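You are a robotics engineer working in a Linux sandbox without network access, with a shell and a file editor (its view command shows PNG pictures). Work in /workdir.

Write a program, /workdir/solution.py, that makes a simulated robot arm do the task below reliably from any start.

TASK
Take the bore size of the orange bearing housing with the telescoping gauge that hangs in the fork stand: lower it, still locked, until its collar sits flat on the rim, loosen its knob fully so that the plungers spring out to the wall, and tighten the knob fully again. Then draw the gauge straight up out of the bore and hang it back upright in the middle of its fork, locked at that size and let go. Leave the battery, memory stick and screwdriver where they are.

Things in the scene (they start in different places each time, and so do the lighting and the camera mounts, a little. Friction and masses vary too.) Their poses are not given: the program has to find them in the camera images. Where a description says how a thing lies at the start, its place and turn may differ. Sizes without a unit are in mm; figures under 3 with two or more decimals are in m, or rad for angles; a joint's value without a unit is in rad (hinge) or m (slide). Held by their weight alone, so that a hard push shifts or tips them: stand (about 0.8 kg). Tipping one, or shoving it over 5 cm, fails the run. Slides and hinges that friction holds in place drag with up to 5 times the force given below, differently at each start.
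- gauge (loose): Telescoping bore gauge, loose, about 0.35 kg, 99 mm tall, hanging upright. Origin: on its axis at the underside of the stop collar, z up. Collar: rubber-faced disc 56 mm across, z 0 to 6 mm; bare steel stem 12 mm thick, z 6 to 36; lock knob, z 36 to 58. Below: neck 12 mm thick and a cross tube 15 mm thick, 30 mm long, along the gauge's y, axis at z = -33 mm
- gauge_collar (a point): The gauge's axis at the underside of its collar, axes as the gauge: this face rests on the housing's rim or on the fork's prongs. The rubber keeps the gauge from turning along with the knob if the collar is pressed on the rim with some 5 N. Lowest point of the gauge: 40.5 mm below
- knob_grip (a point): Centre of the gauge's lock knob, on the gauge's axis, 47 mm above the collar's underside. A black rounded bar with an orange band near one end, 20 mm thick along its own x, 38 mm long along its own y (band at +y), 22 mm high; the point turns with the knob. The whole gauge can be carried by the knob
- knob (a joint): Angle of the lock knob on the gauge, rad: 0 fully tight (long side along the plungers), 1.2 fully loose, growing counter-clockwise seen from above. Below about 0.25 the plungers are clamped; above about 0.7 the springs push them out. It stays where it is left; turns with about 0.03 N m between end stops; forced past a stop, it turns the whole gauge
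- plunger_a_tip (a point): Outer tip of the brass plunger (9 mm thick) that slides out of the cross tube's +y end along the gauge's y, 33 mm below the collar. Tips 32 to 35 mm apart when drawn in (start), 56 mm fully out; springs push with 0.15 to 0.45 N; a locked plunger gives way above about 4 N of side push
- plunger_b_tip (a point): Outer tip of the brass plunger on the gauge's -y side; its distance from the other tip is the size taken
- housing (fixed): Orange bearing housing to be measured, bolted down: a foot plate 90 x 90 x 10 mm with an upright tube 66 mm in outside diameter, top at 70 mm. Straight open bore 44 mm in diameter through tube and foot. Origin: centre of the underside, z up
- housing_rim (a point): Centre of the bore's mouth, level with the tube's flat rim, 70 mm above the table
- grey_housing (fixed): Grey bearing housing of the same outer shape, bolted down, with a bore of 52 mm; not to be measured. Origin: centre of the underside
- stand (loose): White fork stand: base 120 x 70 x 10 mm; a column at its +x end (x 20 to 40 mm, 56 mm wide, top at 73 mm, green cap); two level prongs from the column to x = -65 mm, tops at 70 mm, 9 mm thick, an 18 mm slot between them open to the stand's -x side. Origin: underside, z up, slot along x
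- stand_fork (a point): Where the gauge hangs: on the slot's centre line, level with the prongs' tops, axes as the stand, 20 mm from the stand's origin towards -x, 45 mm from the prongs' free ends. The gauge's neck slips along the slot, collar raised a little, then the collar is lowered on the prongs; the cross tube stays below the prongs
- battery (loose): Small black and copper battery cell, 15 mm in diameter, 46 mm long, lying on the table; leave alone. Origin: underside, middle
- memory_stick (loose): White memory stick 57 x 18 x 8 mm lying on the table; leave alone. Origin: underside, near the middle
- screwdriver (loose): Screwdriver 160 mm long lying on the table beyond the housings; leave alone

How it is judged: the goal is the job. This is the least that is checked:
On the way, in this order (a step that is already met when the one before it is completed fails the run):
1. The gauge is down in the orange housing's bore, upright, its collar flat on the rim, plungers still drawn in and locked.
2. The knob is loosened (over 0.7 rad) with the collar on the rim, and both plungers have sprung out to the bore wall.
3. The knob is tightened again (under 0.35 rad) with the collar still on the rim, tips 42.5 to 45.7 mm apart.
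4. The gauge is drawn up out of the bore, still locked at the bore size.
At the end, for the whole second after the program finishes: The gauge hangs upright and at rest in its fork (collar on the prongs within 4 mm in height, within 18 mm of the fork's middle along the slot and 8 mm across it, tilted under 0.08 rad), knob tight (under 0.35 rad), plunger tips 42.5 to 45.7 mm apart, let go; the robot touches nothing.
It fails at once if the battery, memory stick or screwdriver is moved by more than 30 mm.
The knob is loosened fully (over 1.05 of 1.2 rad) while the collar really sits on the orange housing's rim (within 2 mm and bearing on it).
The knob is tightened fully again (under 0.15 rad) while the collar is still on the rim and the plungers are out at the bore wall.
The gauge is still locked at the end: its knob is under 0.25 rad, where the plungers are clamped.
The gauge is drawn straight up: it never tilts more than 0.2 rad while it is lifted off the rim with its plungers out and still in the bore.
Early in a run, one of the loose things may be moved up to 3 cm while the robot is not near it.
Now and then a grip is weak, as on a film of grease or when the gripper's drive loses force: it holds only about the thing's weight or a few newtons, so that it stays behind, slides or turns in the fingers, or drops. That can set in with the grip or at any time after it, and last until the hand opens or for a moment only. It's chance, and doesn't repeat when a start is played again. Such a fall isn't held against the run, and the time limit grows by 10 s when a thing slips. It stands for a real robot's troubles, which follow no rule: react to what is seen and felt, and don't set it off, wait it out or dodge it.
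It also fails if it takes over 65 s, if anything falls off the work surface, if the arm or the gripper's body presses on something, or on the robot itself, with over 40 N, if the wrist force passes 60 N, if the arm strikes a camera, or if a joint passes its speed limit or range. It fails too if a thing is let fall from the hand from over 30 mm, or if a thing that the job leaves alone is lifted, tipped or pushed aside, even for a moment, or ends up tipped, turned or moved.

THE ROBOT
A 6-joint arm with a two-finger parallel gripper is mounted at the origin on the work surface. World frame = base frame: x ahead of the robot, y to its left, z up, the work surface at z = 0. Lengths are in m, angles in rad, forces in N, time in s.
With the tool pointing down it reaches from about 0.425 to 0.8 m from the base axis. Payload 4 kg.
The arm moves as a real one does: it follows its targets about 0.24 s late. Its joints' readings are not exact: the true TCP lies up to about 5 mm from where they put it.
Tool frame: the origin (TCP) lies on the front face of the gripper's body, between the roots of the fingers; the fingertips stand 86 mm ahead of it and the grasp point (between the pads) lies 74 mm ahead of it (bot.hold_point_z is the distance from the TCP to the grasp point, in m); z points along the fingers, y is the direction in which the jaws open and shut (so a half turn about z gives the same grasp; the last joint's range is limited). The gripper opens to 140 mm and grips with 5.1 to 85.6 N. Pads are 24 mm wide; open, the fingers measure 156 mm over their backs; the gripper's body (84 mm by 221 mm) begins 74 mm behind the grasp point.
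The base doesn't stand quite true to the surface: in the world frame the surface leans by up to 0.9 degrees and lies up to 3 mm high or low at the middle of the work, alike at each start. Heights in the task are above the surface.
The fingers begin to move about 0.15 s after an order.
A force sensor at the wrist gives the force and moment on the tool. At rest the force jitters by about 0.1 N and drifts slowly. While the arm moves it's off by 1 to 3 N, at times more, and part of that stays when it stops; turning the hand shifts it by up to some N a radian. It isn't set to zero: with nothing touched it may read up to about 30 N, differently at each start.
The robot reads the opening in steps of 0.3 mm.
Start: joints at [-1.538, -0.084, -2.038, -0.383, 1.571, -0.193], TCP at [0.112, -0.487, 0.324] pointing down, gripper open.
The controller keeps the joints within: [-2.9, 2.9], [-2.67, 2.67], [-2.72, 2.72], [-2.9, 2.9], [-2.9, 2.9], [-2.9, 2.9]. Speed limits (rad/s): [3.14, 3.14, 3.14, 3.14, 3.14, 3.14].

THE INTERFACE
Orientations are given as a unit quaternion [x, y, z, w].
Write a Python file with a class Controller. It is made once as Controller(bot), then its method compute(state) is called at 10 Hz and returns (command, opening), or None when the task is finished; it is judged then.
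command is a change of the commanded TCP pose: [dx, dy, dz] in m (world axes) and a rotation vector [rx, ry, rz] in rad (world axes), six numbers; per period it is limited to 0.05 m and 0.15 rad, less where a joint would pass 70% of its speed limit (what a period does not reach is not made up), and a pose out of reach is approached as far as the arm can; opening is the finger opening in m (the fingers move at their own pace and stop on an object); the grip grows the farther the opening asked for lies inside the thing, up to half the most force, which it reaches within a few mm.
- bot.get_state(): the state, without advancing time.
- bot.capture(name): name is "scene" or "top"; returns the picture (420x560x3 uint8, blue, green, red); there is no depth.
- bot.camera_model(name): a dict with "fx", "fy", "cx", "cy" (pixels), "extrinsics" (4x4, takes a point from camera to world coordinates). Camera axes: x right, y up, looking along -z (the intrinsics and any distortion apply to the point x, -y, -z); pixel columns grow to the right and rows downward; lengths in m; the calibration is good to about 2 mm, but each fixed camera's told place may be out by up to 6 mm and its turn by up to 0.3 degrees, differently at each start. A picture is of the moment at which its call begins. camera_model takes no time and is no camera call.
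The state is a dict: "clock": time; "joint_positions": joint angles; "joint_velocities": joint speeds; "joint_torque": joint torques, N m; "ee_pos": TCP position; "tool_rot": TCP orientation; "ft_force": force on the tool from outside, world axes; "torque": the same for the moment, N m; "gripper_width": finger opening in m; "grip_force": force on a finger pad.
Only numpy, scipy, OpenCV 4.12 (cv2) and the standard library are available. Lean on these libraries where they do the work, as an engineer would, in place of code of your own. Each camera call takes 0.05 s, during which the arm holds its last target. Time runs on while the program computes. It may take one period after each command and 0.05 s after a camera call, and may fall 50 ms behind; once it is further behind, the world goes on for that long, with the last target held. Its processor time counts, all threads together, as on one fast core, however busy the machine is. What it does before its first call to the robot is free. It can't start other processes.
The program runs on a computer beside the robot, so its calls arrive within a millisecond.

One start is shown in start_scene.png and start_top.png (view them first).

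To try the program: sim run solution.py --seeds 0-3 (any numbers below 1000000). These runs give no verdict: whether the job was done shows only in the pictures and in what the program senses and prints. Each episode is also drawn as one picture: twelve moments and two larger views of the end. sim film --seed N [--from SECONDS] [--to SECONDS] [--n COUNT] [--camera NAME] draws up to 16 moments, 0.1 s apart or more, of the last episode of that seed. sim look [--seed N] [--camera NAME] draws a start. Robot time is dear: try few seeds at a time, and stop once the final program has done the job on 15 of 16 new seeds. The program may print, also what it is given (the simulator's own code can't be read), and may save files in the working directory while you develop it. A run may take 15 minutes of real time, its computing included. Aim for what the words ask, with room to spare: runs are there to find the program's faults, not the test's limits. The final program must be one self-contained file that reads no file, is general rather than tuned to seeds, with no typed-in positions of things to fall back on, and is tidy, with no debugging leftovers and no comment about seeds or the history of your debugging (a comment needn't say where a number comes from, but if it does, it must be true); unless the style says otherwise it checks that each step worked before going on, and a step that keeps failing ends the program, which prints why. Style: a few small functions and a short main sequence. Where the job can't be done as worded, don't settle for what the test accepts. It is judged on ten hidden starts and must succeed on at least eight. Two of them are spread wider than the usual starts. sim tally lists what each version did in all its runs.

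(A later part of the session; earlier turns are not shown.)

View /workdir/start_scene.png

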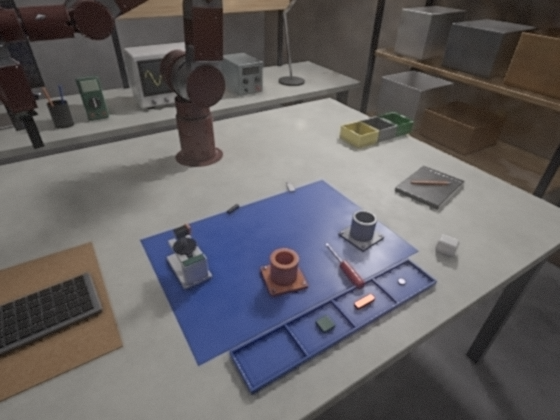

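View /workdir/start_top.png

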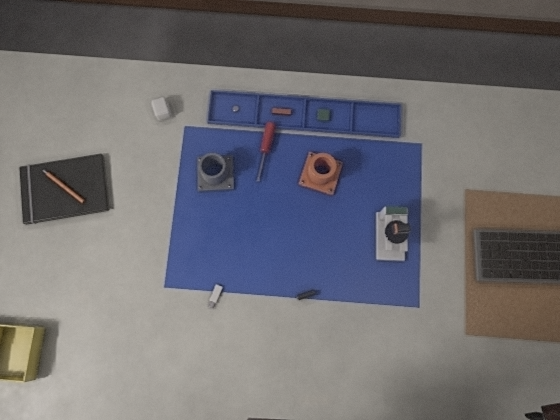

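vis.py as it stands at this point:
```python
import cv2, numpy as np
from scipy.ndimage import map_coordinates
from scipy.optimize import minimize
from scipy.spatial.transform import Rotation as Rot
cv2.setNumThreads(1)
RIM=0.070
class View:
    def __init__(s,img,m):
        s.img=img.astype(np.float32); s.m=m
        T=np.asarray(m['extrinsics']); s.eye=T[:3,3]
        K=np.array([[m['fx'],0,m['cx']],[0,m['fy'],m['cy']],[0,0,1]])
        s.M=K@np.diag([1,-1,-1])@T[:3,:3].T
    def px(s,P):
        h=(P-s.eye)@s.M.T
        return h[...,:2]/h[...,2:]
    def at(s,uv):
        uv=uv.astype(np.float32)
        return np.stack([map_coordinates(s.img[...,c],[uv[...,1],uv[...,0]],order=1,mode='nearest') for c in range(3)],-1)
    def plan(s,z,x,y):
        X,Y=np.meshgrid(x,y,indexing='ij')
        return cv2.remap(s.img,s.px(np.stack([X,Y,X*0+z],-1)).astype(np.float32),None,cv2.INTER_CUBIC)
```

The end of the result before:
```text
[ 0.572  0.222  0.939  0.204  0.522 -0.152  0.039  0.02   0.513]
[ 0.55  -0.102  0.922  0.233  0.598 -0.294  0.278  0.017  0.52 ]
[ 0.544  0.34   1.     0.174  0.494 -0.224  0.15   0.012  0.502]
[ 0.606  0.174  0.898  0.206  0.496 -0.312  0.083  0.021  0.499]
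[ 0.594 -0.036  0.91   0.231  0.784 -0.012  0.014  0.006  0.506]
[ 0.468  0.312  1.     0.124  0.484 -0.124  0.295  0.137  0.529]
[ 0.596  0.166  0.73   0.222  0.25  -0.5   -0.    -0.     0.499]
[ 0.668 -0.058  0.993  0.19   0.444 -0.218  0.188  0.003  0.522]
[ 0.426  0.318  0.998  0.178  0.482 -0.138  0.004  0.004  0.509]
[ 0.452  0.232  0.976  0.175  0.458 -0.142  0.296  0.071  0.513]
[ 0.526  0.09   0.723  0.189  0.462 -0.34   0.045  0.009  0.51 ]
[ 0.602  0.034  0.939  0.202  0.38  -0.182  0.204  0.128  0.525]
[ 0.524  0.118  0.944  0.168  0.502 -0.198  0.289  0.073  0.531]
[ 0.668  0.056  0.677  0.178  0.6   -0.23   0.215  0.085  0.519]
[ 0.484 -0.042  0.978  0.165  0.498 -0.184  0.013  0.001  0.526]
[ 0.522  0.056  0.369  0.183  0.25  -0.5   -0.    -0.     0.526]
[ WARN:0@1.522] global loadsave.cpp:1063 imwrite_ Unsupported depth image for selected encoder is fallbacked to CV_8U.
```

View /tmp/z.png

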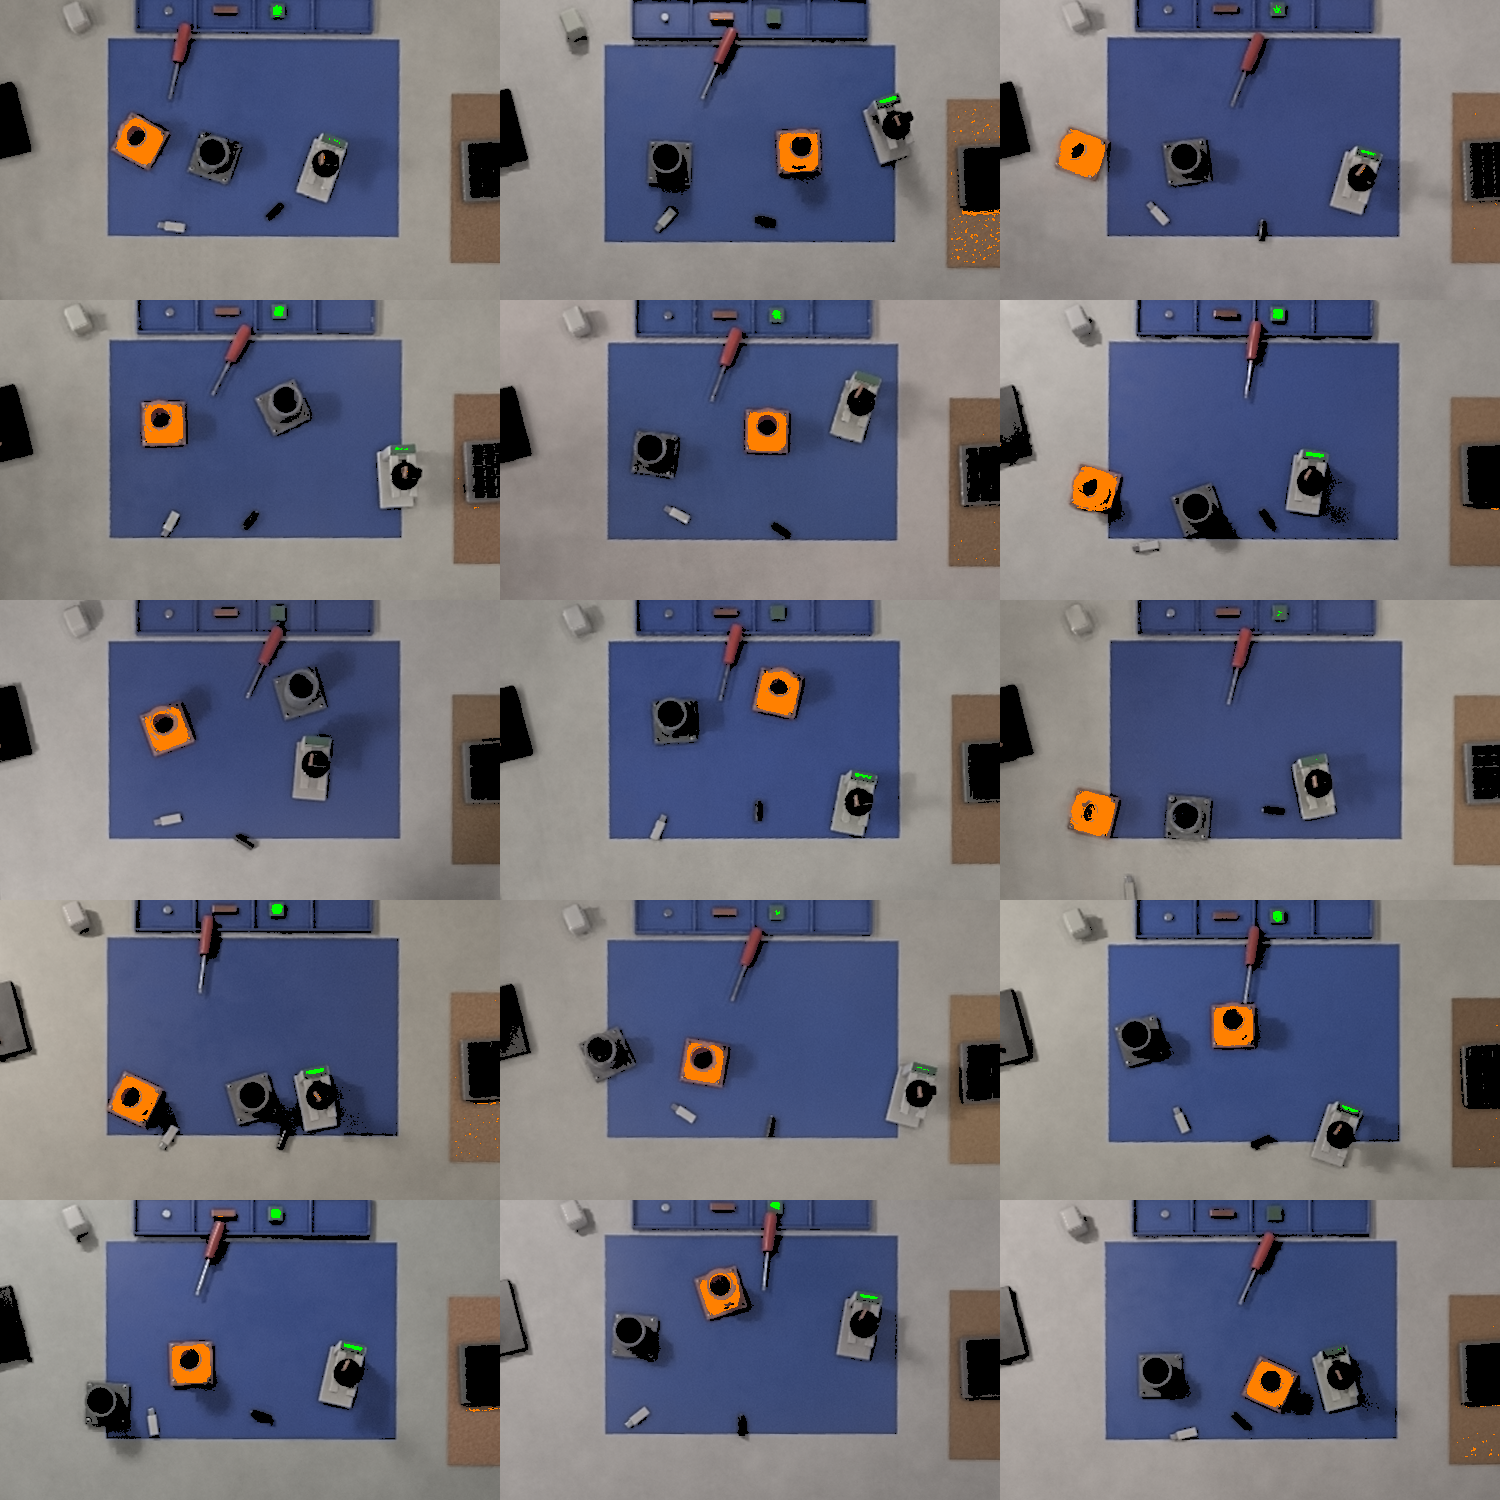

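```bash
cd /workdir; cat > /tmp/t1.py <<'E'
import sys; sys.path.insert(0,'/workdir')
from vis import *
import pickle
D=[pickle.load(open(f'data/s{i}.pkl','rb')) for i in range(16)]
gx=np.arange(.25,.85,.002); gy=np.arange(-.5,.5,.002)
def ring(a,b):
    r=np.hypot(*np.mgrid[-45:46,-45:46])*2
    k=((r>=a)&(r<=b)).astype(np.float32); return k/k.sum()
out=[];res=[]
for d in D:
    im=np.mean(d['top'],0); im=im/np.median(im,(0,1))
    v=View(im,d['top_m'])
    p=v.plan(.072,gx,gy)
    b,g,r=cv2.split(p)
    O=np.clip(r-np.maximum(g,b),0,None)*(g>b-.03)
    G=np.clip(g-np.maximum(r,b),0,None)
    K=np.clip(.7-p.max(2),0,None)
    f=lambda m,a,b:cv2.filter2D(m,-1,ring(a,b))
    sh=f(O,23,36)-f(O,72,88)
    sg=f(K,0,28)*f(G,38,64)*f(O,0,36)*1e5
    a=np.unravel_index(sh.argmax(),sh.shape);b=np.unravel_index(sg.argmax(),sg.shape)
    def second(s,a):
        s=s.copy(); cv2.circle(s,(int(a[1]),int(a[0])),30,0,-1); return s.max()
    print(np.round([gx[a[0]],gy[a[1]],sh.max(),second(sh,a),gx[b[0]],gy[b[1]],sg.max(),second(sg,b)],3), np.median(np.mean(d['top'],0),(0,1)))
    X,Y=np.meshgrid(gx-gx[b[0]],gy-gy[b[1]],indexing='ij'); w=G**2*(np.hypot(X,Y)<.08)
    res.append((gx[a[0]],gy[a[1]],gx[b[0]],gy[b[1]],np.arctan2((w*Y).sum(),(w*X).sum())))
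    out.append((np.clip(np.dstack([K*2,G*6,O*3]),0,1)*255).astype(np.uint8)[::-1,::-1])
np.save('/tmp/res.npy',res)
cv2.imwrite('/tmp/z.png',np.vstack([np.hstack(out[r*3+1:r*3+4]) for r in range(5)]))
E
python3 /tmp/t1.py
```

View /tmp/z.png

```text
[ 0.572  0.226  0.355  0.141  0.52  -0.152  5.982  2.55 ] [125.66666667 124.         129.        ]
[ 0.552 -0.1    0.339  0.167  0.598 -0.296 13.022  3.203] [124.         120.33333333 125.66666667]
[ 0.548  0.346  0.334  0.143  0.492 -0.224  6.145  3.387] [124.66666667 124.         130.        ]
[ 0.608  0.178  0.367  0.156  0.498 -0.312 12.498  1.736] [121.33333333 120.33333333 125.33333333]
[ 0.592 -0.034  0.379  0.156  0.644 -0.224  9.911  4.774] [122.33333333 118.33333333 126.33333333]
[ 0.476  0.32   0.367  0.131  0.484 -0.124  5.639  3.021] [127.33333333 126.33333333 131.        ]
[ 0.596  0.172  0.364  0.161  0.518 -0.134  5.68   5.298] [122.         109.66666667 115.66666667]
[ 0.674 -0.056  0.332  0.123  0.444 -0.22   5.45   3.118] [130.         129.66666667 134.        ]
[0.426 0.322 0.319 0.12  0.43  0.336 7.792 5.99 ] [120.33333333 123.33333333 130.66666667]
[ 0.454  0.236  0.372  0.136  0.456 -0.142  2.736  1.617] [120.66666667 126.33333333 132.33333333]
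[ 0.528  0.094  0.357  0.118  0.462 -0.34   7.69   2.534] [127.         127.66666667 133.        ]
[ 0.604  0.036  0.37   0.112  0.378 -0.182  5.374  1.691] [123.66666667 124.         128.66666667]
[ 0.528  0.12   0.365  0.17   0.502 -0.196  6.91   6.392] [125.66666667 120.66666667 124.66666667]
[ 0.672  0.06   0.31   0.115  0.6   -0.23   1.466  0.801] [126.66666667 127.         131.66666667]
[ 0.486 -0.04   0.355  0.13   0.496 -0.186  9.117  3.023] [127. 126. 132.]
[ 0.522  0.054  0.327  0.122  0.464 -0.262  3.278  0.693] [126.         122.33333333 126.33333333]
```

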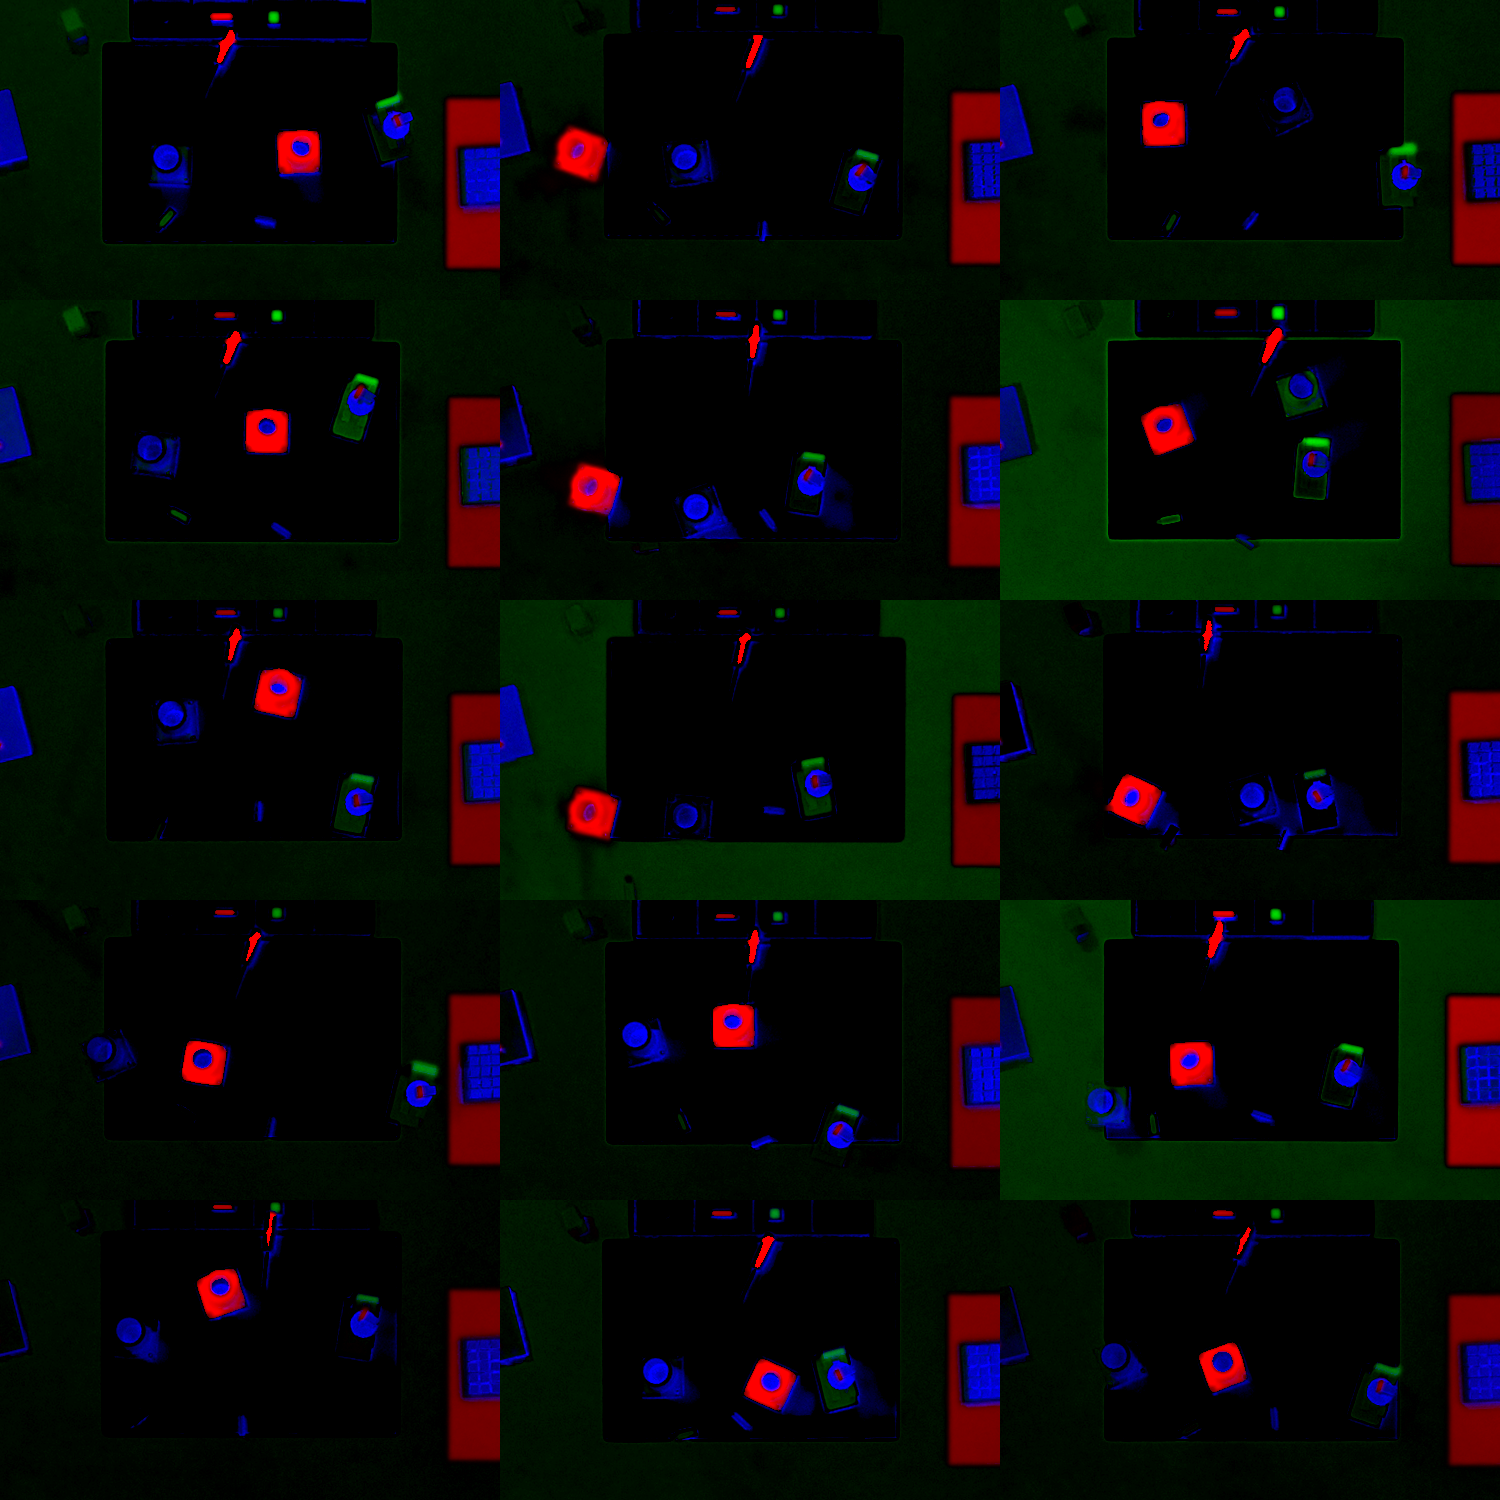

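```bash
cd /workdir; cat > vis.py <<'E'
import cv2, numpy as np
from scipy.ndimage import map_coordinates
from scipy.optimize import minimize, brute
from scipy.spatial.transform import Rotation as Rot
cv2.setNumThreads(1)
RIM=0.070
class View:
    def __init__(s,img,m):
        img=img.astype(np.float32); flat=img[::4,::4].reshape(-1,3); low=flat.min(1)
        s.img=img/np.median(flat[low>np.percentile(low,65)],0); s.m=m
        T=np.asarray(m['extrinsics']); s.eye=T[:3,3]
        K=np.array([[m['fx'],0,m['cx']],[0,m['fy'],m['cy']],[0,0,1]])
        s.M=K@np.diag([1,-1,-1])@T[:3,:3].T
    def px(s,P):
        h=(P-s.eye)@s.M.T
        return h[...,:2]/h[...,2:]
    def at(s,uv):
        return cv2.remap(s.img,np.float32(uv).reshape(-1,uv.shape[-2],2),None,cv2.INTER_CUBIC).reshape(*uv.shape[:-1],3)
    def plan(s,z,x,y):
        X,Y=np.meshgrid(x,y,indexing='ij')
        return s.at(s.px(np.stack([X,Y,X*0+z],-1)))
def prism(xy,z0,z1):
    return np.array([[(x,y,z) for x,y in xy] for z in (z0,z1)])/1000
def box(x0,x1,y0,y1,z0,z1): return prism([(x0,y0),(x1,y0),(x1,y1),(x0,y1)],z0,z1)
def disc(r,z0,z1):
    a=np.linspace(0,2*np.pi,36,endpoint=False); return prism(zip(r*np.cos(a),r*np.sin(a)) and list(zip(r*np.cos(a),r*np.sin(a))),z0,z1)
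def place(P,pose):
    c,s=np.cos(pose[3]),np.sin(pose[3])
    return P@np.array([[c,s,0],[-s,c,0],[0,0,1]])+pose[:3]
def outline(view,parts,pose,hiders=()):
    hulls=[np.float32(view.px(place(p,pose))).reshape(-1,2) for p in parts]+[np.float32(view.px(h)).reshape(-1,2) for h in hiders]
    pts=[]
    for i,p in enumerate(parts):
        n=p.shape[1]; V=p.reshape(-1,3)
        h=cv2.convexHull(hulls[i],returnPoints=False).ravel()
        e={tuple(sorted(x)) for x in zip(h,np.roll(h,1))}|{tuple(sorted((n+k,n+(k+1)%n))) for k in range(n)}
        cover=[cv2.convexHull(x) for x in hulls[i+1:]]
        for a,b in e:
            L=np.linalg.norm(hulls[i][a]-hulls[i][b]); m=max(1,int(L/1.5))
            for t in (np.arange(m)+.5)/m:
                uv=hulls[i][a]+t*(hulls[i][b]-hulls[i][a])
                if all(cv2.pointPolygonTest(c,tuple(map(float,uv)),True)<-1 for c in cover):
                    q=V[a]+t*(V[b]-V[a]); pts.append((q,q+.01*(V[b]-V[a])))
    return np.array(pts)
def contrast(view,pts,pose):
    uv=view.px(place(pts,pose)); t=uv[:,1]-uv[:,0]
    n=.7*t[:,::-1]*[1,-1]/np.linalg.norm(t,axis=1,keepdims=True)
    a,b=view.at(np.array([uv[:,0]+n,uv[:,0]-n]))
    return np.mean(np.sqrt(np.linalg.norm(a-b,axis=1)+.02))
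def fit(views,parts,pose,span,hiders=(),N=7):
    pose=np.array(pose,float); span=np.array(span,float); free=span>0; basis=np.diag(span)[free]
    for k in range(2):
        pts=[outline(v,parts,pose,hiders) for v in views]
        cost=lambda u:-np.mean([contrast(v,p,pose+u@basis) for v,p in zip(views,pts)])
        u=brute(cost,[(-1,1)]*len(basis),Ns=N,finish=None) if k==0 else np.zeros(len(basis))
        r=minimize(cost,u,method='Nelder-Mead',options=dict(initial_simplex=u+.15*np.eye(len(u)+1,len(u)),xatol=.005))
        pose=pose+r.x@basis
    return pose,-r.fun
HOUSING=[box(-45,45,-45,45,-70,-60),disc(33,-60,0),disc(22,0,0)]
TUBE=HOUSING[1:]
STAND=[box(-40,80,-35,35,-70,-60),box(-45,40,-25,-9,-9,0),box(-45,40,9,25,-9,0),box(40,60,-28,28,-60,3)]
COLLAR=disc(28,0,6); STEM=disc(6,6,36); KNOB=box(-10,10,-19,19,36,58); BAND=box(-10,10,9,15,36,58)
GAUGE=[COLLAR,STEM,KNOB]
def coarse(v):
    gx=np.arange(.25,.85,.002); gy=np.arange(-.5,.5,.002)
    def ring(m,a,b):
        r=np.hypot(*np.mgrid[-45:46,-45:46])*2
        k=((r>=a)&(r<=b)).astype(np.float32); return cv2.filter2D(m,-1,k/k.sum())
    p=v.plan(.072,gx,gy); b,g,r=cv2.split(p)
    O=np.clip(r-np.maximum(g,b),0,None); G=np.clip(g-np.maximum(r,b)-.01,0,None); K=np.clip(.6-p.max(2),0,None)
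    sh=ring(O,23,36)-ring(O,72,88)
    sg=(ring(K,0,28)-ring(K,32,42))*ring(G,38,64)*1e4
    a=np.unravel_index(sh.argmax(),sh.shape);b=np.unravel_index(sg.argmax(),sg.shape)
    def second(s,a):
        s=s.copy(); cv2.circle(s,(int(a[1]),int(a[0])),30,0,-1); return s.max()
    X,Y=np.meshgrid(gx-gx[b[0]],gy-gy[b[1]],indexing='ij'); w=G**2*(np.hypot(X,Y)<.08)
    return np.array([gx[a[0]],gy[a[1]],RIM,0]),np.array([gx[b[0]],gy[b[1]],RIM,np.arctan2((w*Y).sum(),(w*X).sum())]),(sh.max(),second(sh,a),sg.max(),second(sg,b))
def draw(v,items,c,R=36,S=5):
    u0,v0=np.round(v.px(c[:3])).astype(int)-R
    im=cv2.resize(np.clip(v.img[v0:v0+2*R,u0:u0+2*R]*150,0,255).astype(np.uint8),None,fx=S,fy=S,interpolation=cv2.INTER_CUBIC)
    for P,col in items:
        for q in (v.px(P)-[u0,v0]+.5)*S-.5: cv2.circle(im,tuple(np.round(q).astype(int).tolist()),1,col,-1)
    return im
def mont(I,n,name):
    while len(I)%n: I.append(I[0]*0)
    cv2.imwrite(name,np.vstack([np.hstack(I[r:r+n]) for r in range(0,len(I),n)]))
E
cat > /tmp/t2.py <<'E'
import sys; sys.path.insert(0,'/workdir')
from vis import *
import pickle,time
np.set_printoptions(precision=1,suppress=True,linewidth=200)
D=[pickle.load(open(f'data/s{i}.pkl','rb')) for i in range(16)]
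A=[[],[],[],[]]
for d in D:
    t,s=[View(np.mean(d[n],0),d[n+'_m']) for n in('top','scene')]
    t0=time.time()
    h,g,q=coarse(t)
    ht,c1=fit([t],TUBE,h,[.012,.012,0,0],N=13)
    hs,c2=fit([s],TUBE,ht,[.016,.016,0,0],N=15)
    gt,c3=fit([t],GAUGE,g,[.006,.006,0,.4])
    gs,c4=fit([s],GAUGE,gt,[.014,.014,0,.2],N=9)
    st,c5=fit([t],STAND,[*gt[:3],g[3]],[.008,.008,0,.15],[place(p,gt) for p in GAUGE])
    ss,c6=fit([s],STAND,st+[*(gs-gt)[:3],0],[.005,.005,0,.05],[place(p,gs) for p in GAUGE],N=5)
    k=np.array([1e3,1e3,1e3,57.3])
    print(np.round(q,2).tolist(),ht[:2]*1e3,(hs-ht)[:2]*1e3,gt*k,(gs-gt)*k,(st-gt)*k,(ss-st)*k,round(time.time()-t0,2))
    for i,(v,hh,gg,sss) in enumerate(((t,ht,gt,st),(s,hs,gs,ss))):
        A[i].append(draw(v,[(place(outline(v,GAUGE,gg)[:,0],gg),(0,255,255)),(place(outline(v,STAND,sss,[place(p,gg) for p in GAUGE])[:,0],sss),(0,0,255))],gg))
        A[2+i].append(draw(v,[(place(outline(v,TUBE,hh)[:,0],hh),(0,255,255))],hh,R=24))
mont(A[0],4,'/tmp/top.png');mont(A[1],4,'/tmp/scene.png');mont(A[2]+A[3],6,'/tmp/z.png')
E
python3 /tmp/t2.py
```

View /tmp/top.png

View /tmp/scene.png

View /tmp/z.png

```text
[0.3100000023841858, 0.14000000059604645, 5.289999961853027, 0.10999999940395355] [580.5 230.8] [-14.2   4.9] [ 522.2 -152.3   70.   -26.7] [-10.2  -0.4   0.   15. ] [-1.3  0.6  0.   6.8] [-10.3  -1.2   0.   -1.7] 0.35
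[0.28999999165534973, 0.15000000596046448, 12.220000267028809, 0.4399999976158142] [ 559.3 -105. ] [ 11.3 -13.5] [ 598.4 -293.7   70.    19.6] [ 13.9 -13.    0.    9.6] [ 1.6  1.   0.  -1.1] [ 14.4 -12.1   0.   -1.6] 0.39
[0.2800000011920929, 0.12999999523162842, 9.15999984741211, 0.33000001311302185] [553.8 352. ] [-7.1  0.8] [ 493.4 -224.    70.   -40.6] [ 2.1  3.4  0.  14.2] [-2.8  2.   0.  24.3] [ 3.   3.1  0.  -1. ] 0.36
[0.3100000023841858, 0.14000000059604645, 11.460000038146973, 0.14000000059604645] [616.4 180.6] [ 2.  -0.5] [ 496.2 -310.9   70.    -3.8] [ 9.1  4.4  0.  -4.9] [3.6 2.1 0.  7.6] [ 6.6  4.3  0.  -1.2] 0.34
[0.3100000023841858, 0.14000000059604645, 15.920000076293945, 0.15000000596046448] [601.2 -36.4] [-4.7 -2.2] [ 644.7 -222.1   70.   -27.1] [-2.3 -3.9  0.   7.3] [-0.4  1.5  0.   9.6] [-0.9 -4.8  0.  -1.4] 0.37
[0.30000001192092896, 0.11999999731779099, 8.460000038146973, 0.8700000047683716] [479.1 324.3] [-0.8 -4. ] [ 484.5 -123.    70.   -30. ] [ 6.9 -4.7  0.  11.8] [-8.5  2.8  0.  21.5] [ 0.4 -4.   0.  -0.1] 0.37
[0.27000001072883606, 0.10999999940395355, 3.0799999237060547, 0.3799999952316284] [605.1 174.1] [1.9 0.9] [ 520.2 -132.7   70.    -5.7] [ 6.9 -0.4  0.  -1.6] [-4.8  1.9  0.   0.6] [ 4.1 -0.   0.  -0. ] 0.37
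[0.30000001192092896, 0.14000000059604645, 7.190000057220459, 0.09000000357627869] [682.3 -59.7] [-5.   4.1] [ 444.3 -218.1   70.     9.6] [  0.2   5.    0.  -15.7] [  2.5   0.2   0.  -21. ] [-2.9  4.4  0.   0.7] 0.36
[0.27000001072883606, 0.14000000059604645, 6.550000190734863, 0.14000000059604645] [426.8 328.7] [15.5 -7.5] [ 481.8 -138.2   70.     9. ] [15.7 -0.9  0.  17.9] [-2.8  0.8  0.   2.9] [14.   1.5  0.  -1. ] 0.32
[0.3100000023841858, 0.10999999940395355, 4.809999942779541, 0.25999999046325684] [457.6 241. ] [-10.7  -0.7] [ 456.8 -141.4   70.    26.7] [-3.  -2.3  0.  15.6] [ -3.4   0.2   0.  -15.4] [-2.7 -0.9  0.  -0.1] 0.36
[0.3199999928474426, 0.12999999523162842, 11.770000457763672, 0.23000000417232513] [533.5  94.9] [3.4 4.8] [ 461.4 -339.4   70.     7.2] [10.5  3.5  0.  -8.4] [  1.    2.9   0.  -20.8] [7.2 1.9 0.  0.3] 0.38
[0.3100000023841858, 0.10999999940395355, 4.820000171661377, 0.4000000059604645] [612.7  33.9] [ 4.6 -5. ] [ 378.8 -181.9   70.   -32.2] [ 7.5 -3.2  0.  13.6] [ 4.6 -0.2  0.  12.9] [ 8.  -4.8  0.   0.6] 0.34
[0.3199999928474426, 0.15000000596046448, 8.449999809265137, 0.3700000047683716] [533.4 121.4] [10.9 -9.2] [ 502.8 -196.7   70.   -27.4] [14.5 -5.4  0.   6.6] [ 0.5  2.4  0.  14.4] [14.7 -6.3  0.   1.3] 0.36
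[0.25999999046325684, 0.10999999940395355, 4.869999885559082, 0.46000000834465027] [680.3  59. ] [-9.1 -5.9] [ 600.5 -228.7   70.   -29.4] [-8.8 -4.2  0.  -5.2] [ 3.3 -0.3  0.  19.6] [-5.1 -4.4  0.   0.7] 0.34
[0.28999999165534973, 0.12999999523162842, 13.210000038146973, 0.6100000143051147] [488.4 -43.9] [ 2.1 -3.9] [ 497.1 -182.9   70.    24.3] [ 5.6 -3.9  0.  16.6] [-2.2  0.6  0.  -9.1] [ 5.6 -2.8  0.  -1.2] 0.36
[0.2800000011920929, 0.10000000149011612, 3.049999952316284, 0.1599999964237213] [527.   54.2] [ 4.3 -5.5] [ 465.5 -262.2   70.   -38.3] [ 9.4 -3.6  0.  13.1] [ 0.1  2.4  0.  20.6] [ 8.  -4.7  0.  -0.5] 0.34
```

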